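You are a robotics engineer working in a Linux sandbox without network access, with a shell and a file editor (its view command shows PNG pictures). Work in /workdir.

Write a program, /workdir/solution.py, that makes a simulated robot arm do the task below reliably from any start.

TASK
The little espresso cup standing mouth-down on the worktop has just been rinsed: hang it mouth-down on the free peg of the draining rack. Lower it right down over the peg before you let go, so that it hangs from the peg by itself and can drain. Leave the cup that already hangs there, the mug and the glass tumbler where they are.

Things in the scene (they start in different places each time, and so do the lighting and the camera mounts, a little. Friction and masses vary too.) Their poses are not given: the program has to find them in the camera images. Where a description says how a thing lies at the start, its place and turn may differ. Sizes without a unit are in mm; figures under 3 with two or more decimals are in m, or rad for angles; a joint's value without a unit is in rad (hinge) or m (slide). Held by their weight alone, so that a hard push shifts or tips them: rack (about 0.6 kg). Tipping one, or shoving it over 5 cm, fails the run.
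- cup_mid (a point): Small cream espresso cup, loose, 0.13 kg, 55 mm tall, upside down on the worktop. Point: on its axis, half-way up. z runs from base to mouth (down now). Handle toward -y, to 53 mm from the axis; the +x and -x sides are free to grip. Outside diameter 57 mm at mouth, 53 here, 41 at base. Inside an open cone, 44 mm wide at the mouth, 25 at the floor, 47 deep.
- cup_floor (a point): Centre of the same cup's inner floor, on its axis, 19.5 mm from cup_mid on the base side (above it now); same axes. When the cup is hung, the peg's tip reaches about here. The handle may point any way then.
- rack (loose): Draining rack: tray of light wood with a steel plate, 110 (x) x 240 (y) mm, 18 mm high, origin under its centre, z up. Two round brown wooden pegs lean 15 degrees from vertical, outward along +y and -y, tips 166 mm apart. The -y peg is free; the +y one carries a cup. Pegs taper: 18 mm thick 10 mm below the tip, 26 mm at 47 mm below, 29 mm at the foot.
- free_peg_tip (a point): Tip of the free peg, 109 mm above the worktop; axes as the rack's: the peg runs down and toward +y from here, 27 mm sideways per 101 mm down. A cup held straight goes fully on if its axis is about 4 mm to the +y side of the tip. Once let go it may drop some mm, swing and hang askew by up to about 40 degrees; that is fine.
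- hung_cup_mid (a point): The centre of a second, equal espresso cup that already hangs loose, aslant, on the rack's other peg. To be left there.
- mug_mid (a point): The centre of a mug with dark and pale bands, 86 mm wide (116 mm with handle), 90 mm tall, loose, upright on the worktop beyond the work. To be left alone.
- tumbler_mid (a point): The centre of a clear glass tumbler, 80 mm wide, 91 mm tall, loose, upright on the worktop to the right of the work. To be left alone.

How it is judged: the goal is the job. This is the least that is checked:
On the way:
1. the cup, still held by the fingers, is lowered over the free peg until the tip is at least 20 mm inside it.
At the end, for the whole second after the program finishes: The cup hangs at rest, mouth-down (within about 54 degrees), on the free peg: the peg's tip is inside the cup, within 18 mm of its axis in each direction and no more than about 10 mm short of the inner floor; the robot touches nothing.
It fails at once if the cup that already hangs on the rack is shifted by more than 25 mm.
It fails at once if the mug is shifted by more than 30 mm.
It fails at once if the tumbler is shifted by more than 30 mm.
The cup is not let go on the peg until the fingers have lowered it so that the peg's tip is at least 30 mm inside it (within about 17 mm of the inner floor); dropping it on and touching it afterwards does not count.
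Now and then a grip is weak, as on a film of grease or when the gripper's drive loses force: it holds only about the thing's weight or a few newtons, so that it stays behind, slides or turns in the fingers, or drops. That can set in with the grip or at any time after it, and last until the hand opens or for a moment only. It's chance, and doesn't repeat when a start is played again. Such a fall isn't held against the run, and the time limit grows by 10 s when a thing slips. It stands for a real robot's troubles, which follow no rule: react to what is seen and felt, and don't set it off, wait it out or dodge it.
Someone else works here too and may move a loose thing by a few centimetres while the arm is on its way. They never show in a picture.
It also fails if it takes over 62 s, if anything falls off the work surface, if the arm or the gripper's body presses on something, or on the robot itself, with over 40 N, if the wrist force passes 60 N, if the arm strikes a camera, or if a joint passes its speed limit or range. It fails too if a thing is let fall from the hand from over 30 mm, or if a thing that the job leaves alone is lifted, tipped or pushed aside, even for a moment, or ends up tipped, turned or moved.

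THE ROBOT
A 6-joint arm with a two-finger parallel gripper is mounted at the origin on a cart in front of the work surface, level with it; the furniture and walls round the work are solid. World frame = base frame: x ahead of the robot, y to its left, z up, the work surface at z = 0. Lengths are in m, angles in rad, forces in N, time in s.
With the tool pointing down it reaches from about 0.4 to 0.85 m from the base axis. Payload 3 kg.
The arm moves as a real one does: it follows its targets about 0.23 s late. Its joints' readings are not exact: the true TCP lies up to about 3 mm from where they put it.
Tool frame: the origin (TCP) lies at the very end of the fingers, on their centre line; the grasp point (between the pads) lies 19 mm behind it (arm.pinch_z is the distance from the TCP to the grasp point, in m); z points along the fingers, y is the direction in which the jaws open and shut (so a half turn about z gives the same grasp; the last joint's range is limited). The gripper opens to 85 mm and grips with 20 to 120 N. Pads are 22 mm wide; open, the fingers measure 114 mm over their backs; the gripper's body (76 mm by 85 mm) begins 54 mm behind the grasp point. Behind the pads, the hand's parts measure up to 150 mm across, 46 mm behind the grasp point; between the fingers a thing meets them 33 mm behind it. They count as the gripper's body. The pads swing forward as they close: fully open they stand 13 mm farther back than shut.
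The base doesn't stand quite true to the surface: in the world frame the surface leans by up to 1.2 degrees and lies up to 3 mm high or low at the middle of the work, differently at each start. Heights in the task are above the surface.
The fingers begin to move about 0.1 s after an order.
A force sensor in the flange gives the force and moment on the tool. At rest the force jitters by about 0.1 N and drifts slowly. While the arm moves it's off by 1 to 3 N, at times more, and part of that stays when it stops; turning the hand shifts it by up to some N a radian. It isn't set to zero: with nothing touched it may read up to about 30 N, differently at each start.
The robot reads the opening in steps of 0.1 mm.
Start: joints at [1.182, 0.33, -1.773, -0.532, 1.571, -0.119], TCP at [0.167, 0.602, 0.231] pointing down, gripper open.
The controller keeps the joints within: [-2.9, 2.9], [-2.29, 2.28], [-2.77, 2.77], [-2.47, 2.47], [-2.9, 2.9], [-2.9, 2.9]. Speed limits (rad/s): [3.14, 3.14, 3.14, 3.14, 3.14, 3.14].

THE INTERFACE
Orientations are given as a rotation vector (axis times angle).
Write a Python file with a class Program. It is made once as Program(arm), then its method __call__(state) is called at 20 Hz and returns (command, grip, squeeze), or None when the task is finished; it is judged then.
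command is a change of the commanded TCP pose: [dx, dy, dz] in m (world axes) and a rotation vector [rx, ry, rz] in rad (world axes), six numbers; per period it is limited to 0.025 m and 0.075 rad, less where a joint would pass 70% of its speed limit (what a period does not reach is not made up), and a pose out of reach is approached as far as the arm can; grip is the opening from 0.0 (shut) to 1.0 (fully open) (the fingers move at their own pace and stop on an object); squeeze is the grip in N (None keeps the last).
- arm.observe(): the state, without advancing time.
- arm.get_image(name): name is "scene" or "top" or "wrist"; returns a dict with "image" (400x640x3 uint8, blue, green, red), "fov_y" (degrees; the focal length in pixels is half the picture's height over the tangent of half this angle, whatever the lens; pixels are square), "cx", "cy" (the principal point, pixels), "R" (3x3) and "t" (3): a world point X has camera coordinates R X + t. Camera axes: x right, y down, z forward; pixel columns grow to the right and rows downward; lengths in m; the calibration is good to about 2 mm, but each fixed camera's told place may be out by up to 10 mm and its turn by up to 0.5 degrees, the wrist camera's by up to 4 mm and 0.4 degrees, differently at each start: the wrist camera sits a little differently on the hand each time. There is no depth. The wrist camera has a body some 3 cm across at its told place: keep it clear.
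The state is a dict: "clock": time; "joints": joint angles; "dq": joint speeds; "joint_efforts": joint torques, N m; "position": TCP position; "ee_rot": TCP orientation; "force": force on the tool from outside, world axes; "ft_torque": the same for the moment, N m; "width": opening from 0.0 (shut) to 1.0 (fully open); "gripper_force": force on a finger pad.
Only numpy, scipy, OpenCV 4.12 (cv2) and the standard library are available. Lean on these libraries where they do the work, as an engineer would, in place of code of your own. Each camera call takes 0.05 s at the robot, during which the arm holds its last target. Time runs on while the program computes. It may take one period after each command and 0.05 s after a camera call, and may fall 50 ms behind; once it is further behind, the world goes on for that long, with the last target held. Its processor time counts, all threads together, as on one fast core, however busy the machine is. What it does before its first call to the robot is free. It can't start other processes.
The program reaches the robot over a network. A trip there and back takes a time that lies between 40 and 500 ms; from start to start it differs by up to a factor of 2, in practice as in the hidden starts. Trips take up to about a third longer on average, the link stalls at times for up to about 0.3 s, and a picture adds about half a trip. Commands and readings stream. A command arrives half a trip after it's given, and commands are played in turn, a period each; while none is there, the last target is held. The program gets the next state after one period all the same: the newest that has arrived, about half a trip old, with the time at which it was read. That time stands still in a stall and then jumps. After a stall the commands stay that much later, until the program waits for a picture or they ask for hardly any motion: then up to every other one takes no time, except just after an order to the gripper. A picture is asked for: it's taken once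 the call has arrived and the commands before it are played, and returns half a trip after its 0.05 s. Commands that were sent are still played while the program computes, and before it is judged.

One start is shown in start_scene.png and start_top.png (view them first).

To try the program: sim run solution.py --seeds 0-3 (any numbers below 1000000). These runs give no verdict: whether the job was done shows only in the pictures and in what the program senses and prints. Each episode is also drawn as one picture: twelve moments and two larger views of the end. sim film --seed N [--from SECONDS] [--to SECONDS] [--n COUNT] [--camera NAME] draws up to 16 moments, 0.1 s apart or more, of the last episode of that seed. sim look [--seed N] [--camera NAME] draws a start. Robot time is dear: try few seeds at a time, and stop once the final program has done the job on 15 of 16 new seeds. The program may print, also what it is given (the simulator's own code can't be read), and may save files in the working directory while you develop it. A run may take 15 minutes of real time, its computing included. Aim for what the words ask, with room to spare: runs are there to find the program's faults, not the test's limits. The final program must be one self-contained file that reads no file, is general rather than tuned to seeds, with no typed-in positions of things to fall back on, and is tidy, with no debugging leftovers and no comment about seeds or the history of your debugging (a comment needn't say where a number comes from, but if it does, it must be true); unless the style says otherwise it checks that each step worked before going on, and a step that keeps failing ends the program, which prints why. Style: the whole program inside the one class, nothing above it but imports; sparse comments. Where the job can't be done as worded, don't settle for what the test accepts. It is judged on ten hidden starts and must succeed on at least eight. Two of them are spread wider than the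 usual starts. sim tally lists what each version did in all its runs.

```bash
cd /workdir; ls -la; sim --help; nproc
```

View /workdir/start_scene.png

View /workdir/start_top.png

```text
total 760
drwxr-xr-x  3 agent agent   4096 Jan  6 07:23 .
drwxr-xr-x 23 root  root    4096 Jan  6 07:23 ..
drwxr-xr-x  2 agent agent   4096 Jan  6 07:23 pics
-rw-r--r--  1 agent agent 371839 Jan  1  1970 start_scene.png
-rw-r--r--  1 agent agent 389147 Jan  1  1970 start_top.png
usage: sim [-h] {run,look,film,tally} ...

positional arguments:
  {run,look,film,tally}

options:
  -h, --help            show this help message and exit
4
```

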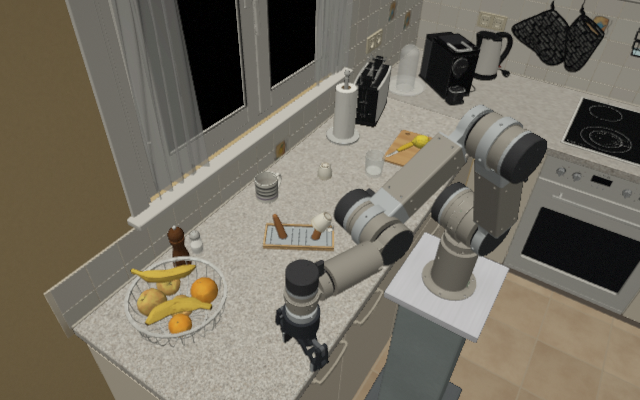

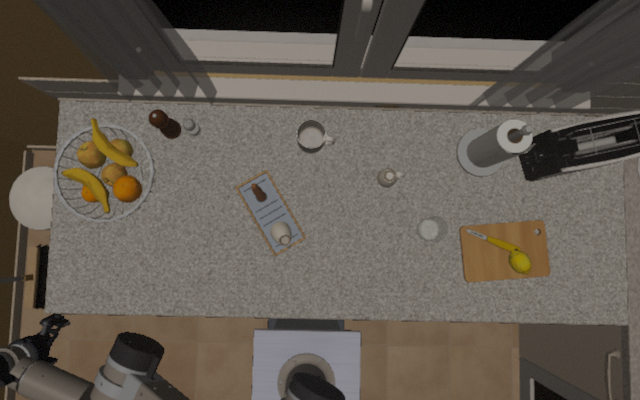

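```bash
cd /workdir; for c in run look film tally; do sim $c --help; done; ls pics; python3 -c "import cv2,scipy,numpy,sys;print(sys.version,scipy.__version__,numpy.__version__)"; python3 -c "import matplotlib"; for s in 1 2 3 4 5 6 7 8; do sim look --seed $s --camera top; done; sim look --seed 1 --camera wrist
```

```text
usage: sim run [-h] [--seeds SEEDS] [--film] program

positional arguments:
  program

options:
  -h, --help     show this help message and exit
  --seeds SEEDS
  --film
usage: sim look [-h] [--seed SEED] [--camera CAMERA]

options:
  -h, --help       show this help message and exit
  --seed SEED
  --camera CAMERA
usage: sim film [-h] [--seed SEED] [--from START] [--to STOP] [--n N]
                [--camera CAMERA]

options:
  -h, --help       show this help message and exit
  --seed SEED
  --from START
  --to STOP
  --n N
  --camera CAMERA
usage: sim tally [-h] [program]

positional arguments:
  program

options:
  -h, --help  show this help message and exit
3.13.15 (main, Aug  5 2026, 12:25:43) [GCC 15.3.0] 1.16.1 2.3.5
picture: /workdir/pics/look_1.png
picture: /workdir/pics/look_2.png
picture: /workdir/pics/look_3.png
picture: /workdir/pics/look_4.png
picture: /workdir/pics/look_5.png
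picture: /workdir/pics/look_6.png
picture: /workdir/pics/look_7.png
picture: /workdir/pics/look_8.png
picture: /workdir/pics/look_9.png
Traceback (most recent call last):
  File "<string>", line 1, in <module>
    import matplotlib
ModuleNotFoundError: No module named 'matplotlib'
```

```bash
cd /workdir; python3 -c "
import cv2,numpy as np
im=[cv2.imread(f'pics/look_{i}.png') for i in range(1,10)]
print([i.shape for i in im])
cv2.imwrite('m.png',np.vstack([np.hstack(im[i:i+3]) for i in (0,3,6)]))"
```

View /workdir/m.png

```text
[(400, 640, 3), (400, 640, 3), (400, 640, 3), (400, 640, 3), (400, 640, 3), (400, 640, 3), (400, 640, 3), (400, 640, 3), (400, 640, 3)]
```

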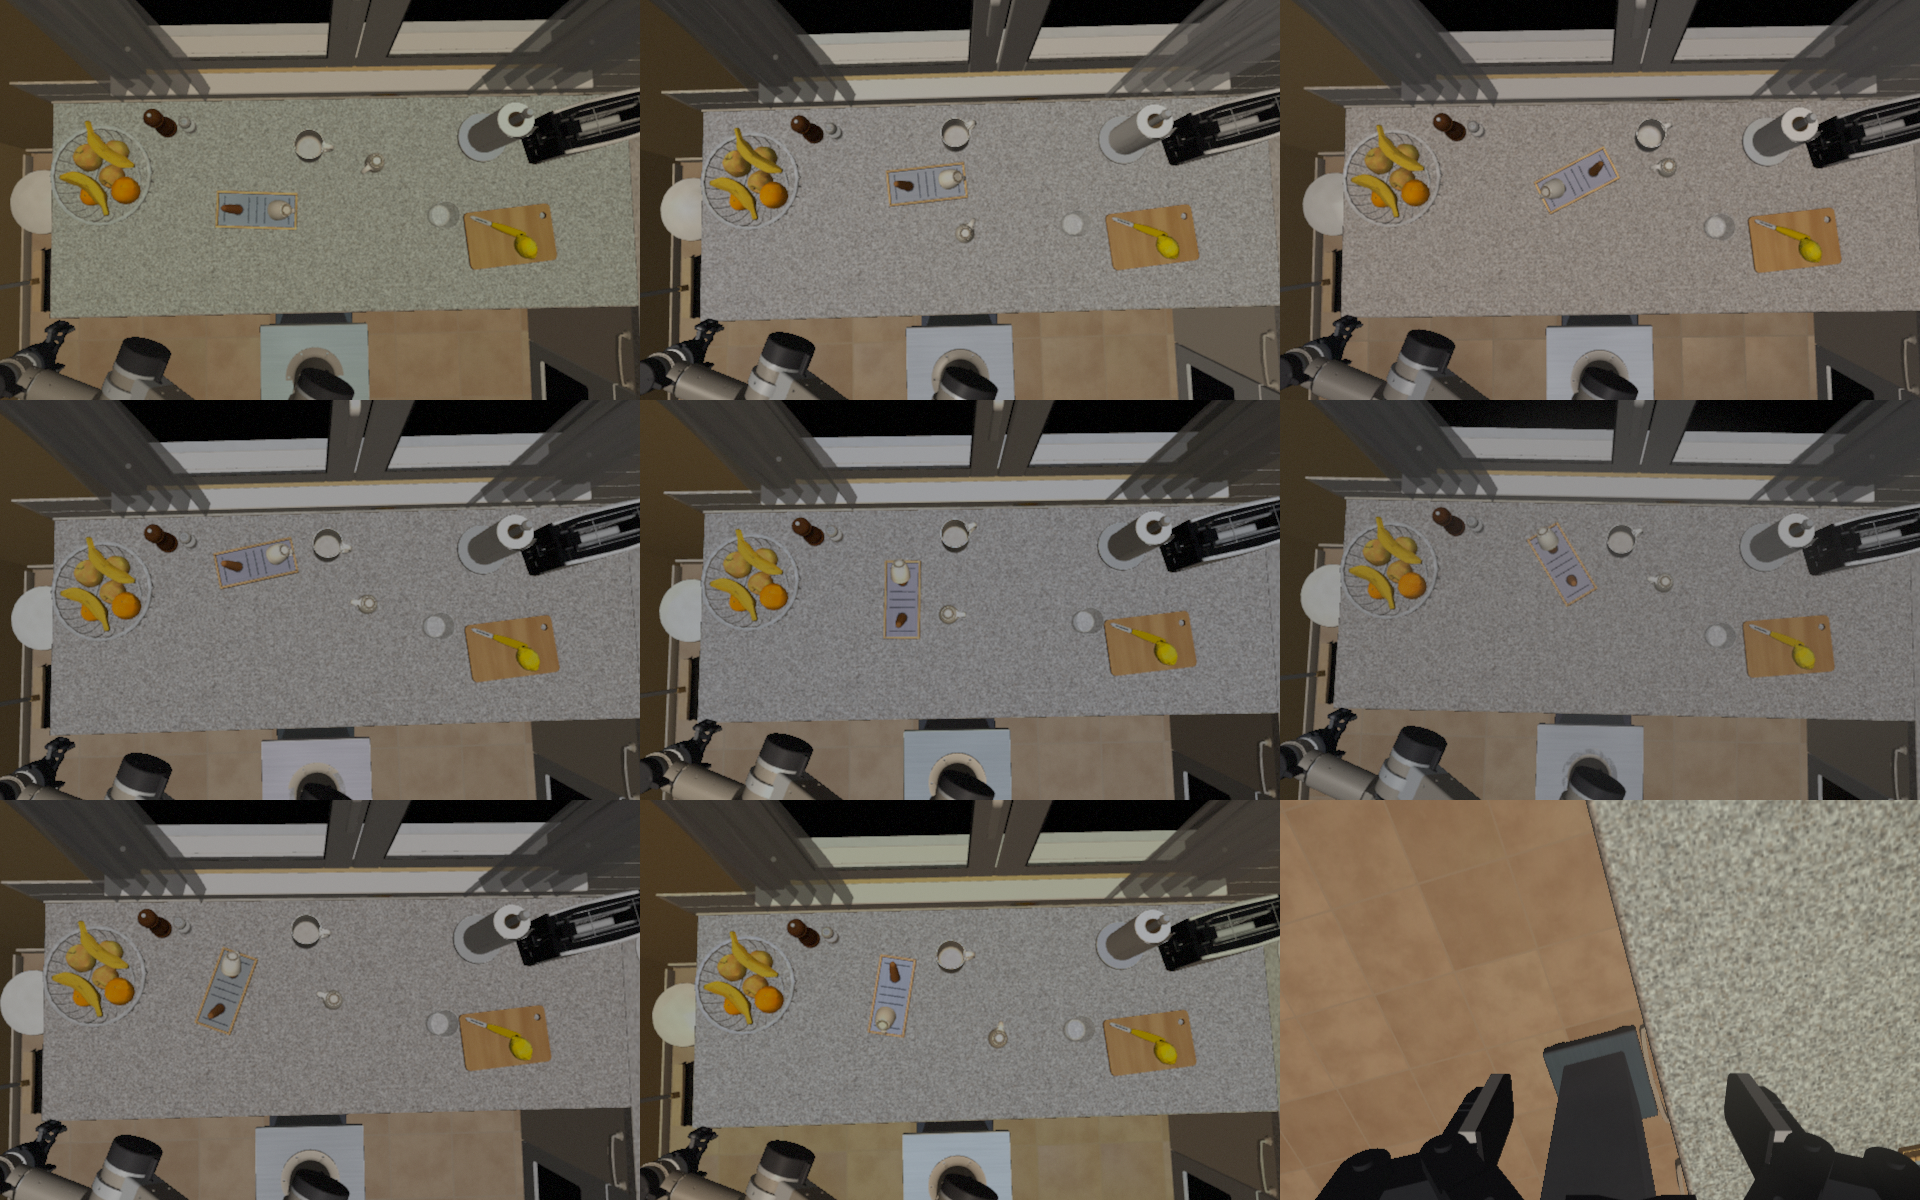

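```bash
cd /workdir; mkdir -p d; cat > p0.py <<'E'
import numpy as np, pickle, time
class Program:
    def __init__(s, arm):
        s.arm=arm
        print([a for a in dir(arm) if not a.startswith('_')], arm.pinch_z)
    def __call__(s, st):
        print(st)
        d={n:s.arm.get_image(n) for n in ('top','scene','wrist')}
        for n in d: print(n,{k:v for k,v in d[n].items() if k!='image'}, -np.array(d[n]['R']).T@d[n]['t'])
        print(s.arm.observe())
        d['st']=st
        pickle.dump(d,open(f'/workdir/d/p0_{time.time():.3f}.pkl','wb'))
        return None
E
sim run p0.py --seeds 1; ls d pics
```

```text
seed 1: ran (2.18 s)
  peaks (forces smoothed over 0.04 s; joint_speed as a share of its limit): {'wrist_N': 0.03, 'joint_speed': 0.0}
  printed:
    ['PlanningError', 'get_image', 'observe', 'pinch_z'] 0.0187
    {'clock': 0.0, 'joints': array([ 1.1822175 ,  0.33038789, -1.77328074, -0.53167613,  1.57080436,
           -0.11899617]), 'dq': array([-0.0006078 ,  0.00045833, -0.00226345,  0.00015093,  0.00319721,
            0.00195839]), 'joint_efforts': array([-3.34476036e+00, -4.90895775e+01,  2.81461929e+01, -5.65848687e+00,
            3.11874910e-04,  1.23328357e-02]), 'position': array([0.16636983, 0.60220227, 0.23072813]), 'ee_rot': array([ 2.49933949e+00,  1.90240316e+00, -1.62572339e-03]), 'force': array([ 0.96543152, -7.74634763, -3.30754075]), 'ft_torque': array([-0.07244198,  0.03351702, -0.07703682]), 'gripper_force': 0.0, 'width': 0.9998126463700234}
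    top {'fov_y': 46.432432526232105, 'cx': 315.94939824193654, 'cy': 198.09689545416978, 'R': array([[-0.0190818 , -0.99980889,  0.00425185],
           [-0.99890346,  0.01888233, -0.0428409 ],
           [ 0.04275243, -0.00506467, -0.99907286]]), 't': array([0.00794788, 0.51654681, 1.37577729])} [0.45731423 0.00516061 1.39659729]
    scene {'fov_y': 45.53435237547802, 'cx': 312.7130374086881, 'cy': 196.21011974289638, 'R': array([[-0.84047531, -0.54177258,  0.00915002],
           [-0.3589821 ,  0.54409676, -0.75834727],
           [ 0.40587326, -0.64065685, -0.65178655]]), 't': array([0.4807911 , 0.25373584, 1.49748713])} [-0.11261031  1.08179798  1.1640626 ]
    wrist {'fov_y': 56.83765998930785, 'cx': 322.40846060670526, 'cy': 198.16139690194612, 'R': array([[ 9.63926655e-01, -2.66166929e-01,  7.55187253e-04],
           [-2.52796471e-01, -9.14610035e-01,  3.15566836e-01],
           [-8.33027536e-02, -3.04374193e-01, -9.48903052e-01]]), 't': array([0.00790705, 0.55211216, 0.57787028])} [0.18008837 0.68296072 0.37410862]
    {'clock': 0.7917, 'joints': array([ 1.18221047,  0.3303864 , -1.7732876 , -0.53167755,  1.57080136,
           -0.11899454]), 'dq': array([-0.00018894, -0.00037455, -0.00440848, -0.00064526, -0.00231775,
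            0.00094603]), 'joint_efforts': array([-4.81570399e+00, -5.50861934e+01,  3.06817888e+01, -5.63748981e+00,
           -1.45310550e-02, -1.59826653e-02]), 'position': array([0.16637384, 0.60219874, 0.23072593]), 'ee_rot': array([ 2.49934407e+00,  1.90238957e+00, -1.62868576e-03]), 'force': array([ 0.86730377, -7.53919655, -3.32794971]), 'ft_torque': array([-0.07564003,  0.02018123, -0.09343295]), 'gripper_force': 0.0, 'width': 0.9998126463700234}
1 run
d:
p0_1799220339.203.pkl

pics:
look_1.png
look_2.png
look_3.png
look_4.png
look_5.png
look_6.png
look_7.png
look_8.png
look_9.png
```

```bash
cd /workdir; python3 -c "
import pickle,glob,numpy as np
from scipy.spatial.transform import Rotation as Ro
d=pickle.load(open(glob.glob('d/p0*')[0],'rb'));st=d['st'];w=d['wrist']
R=Ro.from_rotvec(st['ee_rot']).as_matrix();print(R)
print(R.T@(-w['R'].T@w['t']-st['position'])); print(R.T@w['R'].T)
"; sim look --seed 2 --camera scene
```

```text
[[ 2.66328924e-01  9.63882095e-01 -4.60631964e-04]
 [ 9.63881474e-01 -2.66329280e-01 -1.10395631e-03]
 [-1.18676350e-03 -1.49979122e-04 -9.99999285e-01]]
[ 0.08132506 -0.00830679 -0.14347586]
[[ 1.67280732e-04 -9.49277184e-01 -3.14440455e-01]
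 [ 9.99999576e-01 -1.25887823e-04  9.12042627e-04]
 [-9.05365481e-04 -3.14440474e-01  9.49276761e-01]]
picture: /workdir/pics/look_10.png
```

```bash
cd /workdir; python3 -c "
import cv2,numpy as np
im=[cv2.resize(cv2.imread(f'pics/look_{i}.png')[100:280,190:470],None,fx=3.4,fy=3.4,interpolation=cv2.INTER_CUBIC) for i in (1,2,3,4,6,8)]
cv2.imwrite('m.png',cv2.convertScaleAbs(np.vstack([np.hstack(im[i:i+2]) for i in (0,2,4)]),alpha=1.4))"
```

View /workdir/m.png

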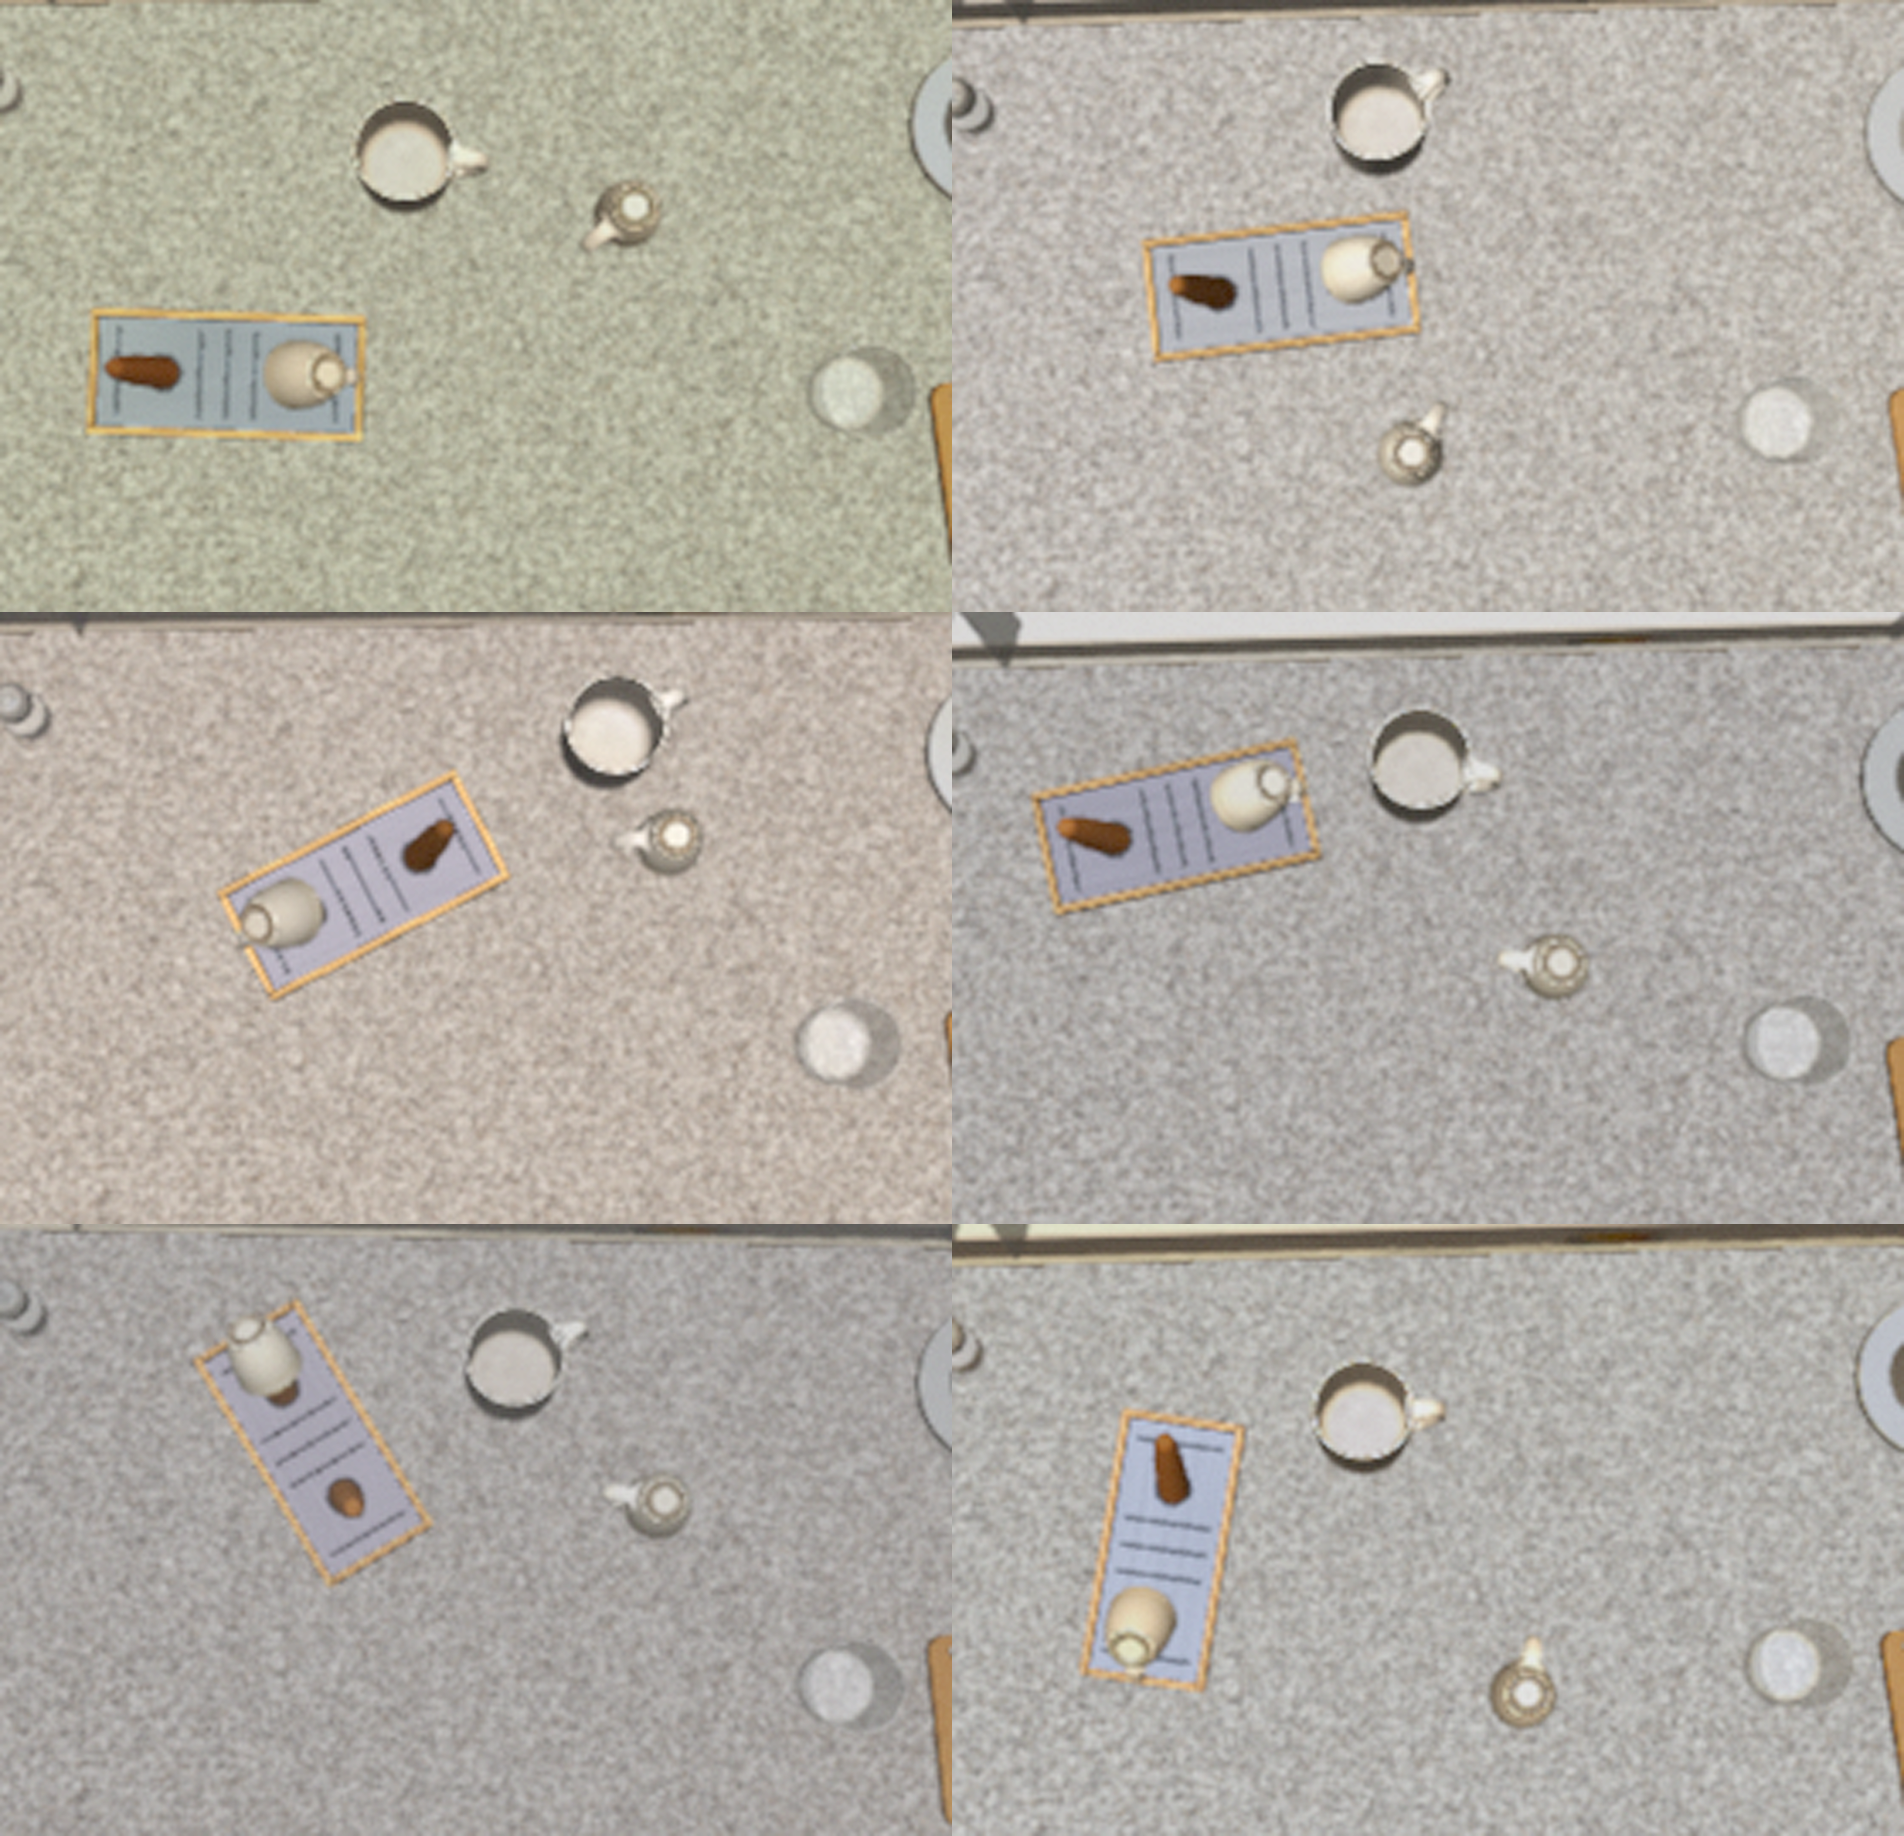

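```bash
cd /workdir; cat > p1.py <<'E'
import numpy as np, pickle, time
from scipy.spatial.transform import Rotation as Ro
def down(a): return Ro.from_euler('z',a)*Ro.from_euler('x',np.pi)
class Program:
    def __init__(s, arm):
        s.arm=arm; s.g=None; s.grip=1.; s.sq=40; s.log=[]; s.ims=[]
    def __call__(s, st):
        s.st=st
        if s.g is None:
            s.p=st['position'].copy(); s.r=Ro.from_rotvec(st['ee_rot']); s.g=s.run()
        c=next(s.g,None)
        s.log.append((dict(st),s.p.copy(),s.grip))
        if c is None:
            pickle.dump((s.ims,s.log),open('/workdir/d/p1.pkl','wb')); return None
        return c,s.grip,s.sq
    def wait(s,n):
        for _ in range(n): yield np.zeros(6)
    def move(s,p,r,v=.35):
        d=np.array(p)-s.p; w=(r*s.r.inv()).as_rotvec()
        n=int(max(np.linalg.norm(d)/v*1.5,np.linalg.norm(w)/1.3*1.5,.3)*20)+1
        u=np.linspace(0,1,n+1); u=np.diff(3*u*u-2*u**3)
        for k in u:
            s.p=s.p+d*k; s.r=Ro.from_rotvec(w*k)*s.r
            yield np.r_[d*k,w*k]
    def pic(s,n='wrist'):
        yield from s.wait(8)
        im=s.arm.get_image(n); im['st']=s.arm.observe(); im['p']=s.p.copy(); s.ims.append(im); print(len(s.ims)-1,im['st']['clock'],(im['st']['position']-s.p).round(4),im['st']['joints'].round(2),im['st']['width'],im['st']['force'].round(1))
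        return im
    def run(s):
        t=yield from s.pic('top')
        def bp(u,v,z):
            f=200/np.tan(np.radians(t['fov_y'])/2); d=t['R'].T@np.array([(u-t['cx'])/f,(v-t['cy'])/f,1]); o=-t['R'].T@t['t']
            return o+d*(z-o[2])/d[2]
        cup=bp(376.5,161,.055); h=bp(365.5,170.5,.04); tip=bp(223.5,208.3,.109); print(cup,h,tip)
        a=np.arctan2(*(cup-h)[1::-1]); ex=np.array([np.cos(a),np.sin(a),0]); print(a)
        yield from s.move([.45,.3,.27],down(.3))
        yield from s.pic()
        yield from s.move([*(cup-.03*ex)[:2],.2],down(a))
        yield from s.pic()
        yield from s.move([*cup[:2],.13],down(a))
        yield from s.pic()
        yield from s.move([*cup[:2],.08],down(a))
        yield from s.pic()
        yield from s.move([*(cup-.04*ex)[:2],.08],down(a))
        yield from s.pic()
        for dx,dy,z in ((-.05,0,.25),(-.05,0,.15),(0,0,.15),(-.04,.06,.15),(-.04,-.06,.15)):
            yield from s.move([tip[0]+dx,tip[1]+dy,z+(.02 if dy<0 else 0)],down(0))
            yield from s.pic()
        yield from s.move([*cup[:2],.2],down(a))
        s.grip=.63
        yield from s.wait(15); yield from s.pic()
        s.grip=0
        yield from s.wait(15); yield from s.pic()
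E
sim run p1.py --seeds 1; python3 -c "
import cv2,numpy as np,pickle
ims,log=pickle.load(open('d/p1.pkl','rb'))
im=[i['image'] for i in ims[1:]]
cv2.imwrite('m.png',np.vstack([np.hstack(im[i:i+3]) for i in (0,3,6,9)]))"
```

View /workdir/m.png

```text
seed 1: ran (22.56 s)
  peaks (forces smoothed over 0.04 s; joint_speed as a share of its limit): {'wrist_N': 1.81, 'joint_speed': 0.32}
  printed:
    0 0.65 [ 0. -0. -0.] [ 1.18  0.33 -1.77 -0.53  1.57 -0.12] 0.9998126463700234 [ 1.  -7.7 -3.3]
    [ 0.61875704 -0.17873706  0.055     ] [ 0.59329758 -0.14796379  0.04      ] [0.4890618  0.25420738 0.109     ]
    -0.879615139631099
    1 3.2 [-0.      0.0004  0.0009] [ 0.45  0.06 -1.97 -0.46  1.57  0.15] 0.9998126463700234 [-2.2 -7.2 -3.1]
    2 6.025 [0.0003 0.0006 0.0007] [-0.37  0.36 -1.84 -0.63  1.57  0.51] 0.9998126463700234 [-5.4 -4.3 -3.6]
    3 7.075 [0.0001 0.0003 0.0012] [-0.4   0.55 -1.82 -0.8   1.57  0.49] 0.9998126463700234 [-4.2 -4.9 -2.7]
    4 8.15 [ 0.0008 -0.0001  0.0015] [-0.4   0.66 -1.85 -0.94  1.57  0.48] 0.9998126463700234 [-4.1 -4.4 -2.3]
    5 9.2 [ 0.0001 -0.0006  0.0001] [-0.37  0.61 -1.97 -1.01  1.57  0.51] 0.9998126463700234 [-4.1 -5.2 -2.9]
    6 11.9167 [ 0.0002 -0.0002  0.0003] [ 0.38 -0.   -2.11 -0.54  1.57  0.38] 0.9998126463700234 [-3.3 -8.1 -3.9]
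    7 13.0833 [0.0011 0.0007 0.003 ] [ 0.38  0.22 -2.27 -0.92  1.57  0.38] 0.9998126463700234 [-3.  -6.9 -2.9]
    8 14.1333 [-0.0006  0.0008  0.0005] [ 0.35  0.32 -2.13 -0.88  1.57  0.35] 0.9998126463700234 [-3.6 -7.  -3.4]
    9 15.2 [ 0.0004 -0.0005 -0.0004] [ 0.47  0.31 -2.14 -0.88  1.57  0.47] 0.9998126463700234 [-2.6 -8.1 -3.7]
    10 16.4583 [0.0004 0.0013 0.0008] [ 0.26  0.13 -2.3  -0.86  1.57  0.26] 0.9998126463700234 [-3.  -7.2 -3.4]
    11 19.725 [0.0002 0.0001 0.0006] [-0.4   0.42 -1.75 -0.6   1.57  0.48] 0.6296018735362997 [-4.6 -5.1 -3.3]
    12 21.1833 [0.0002 0.0001 0.0006] [-0.4   0.42 -1.75 -0.6   1.57  0.48] 0.0 [-4.5 -5.7 -3.3]
seed 1 drawn, picture: /workdir/pics/film_2_1.png
1 run
```

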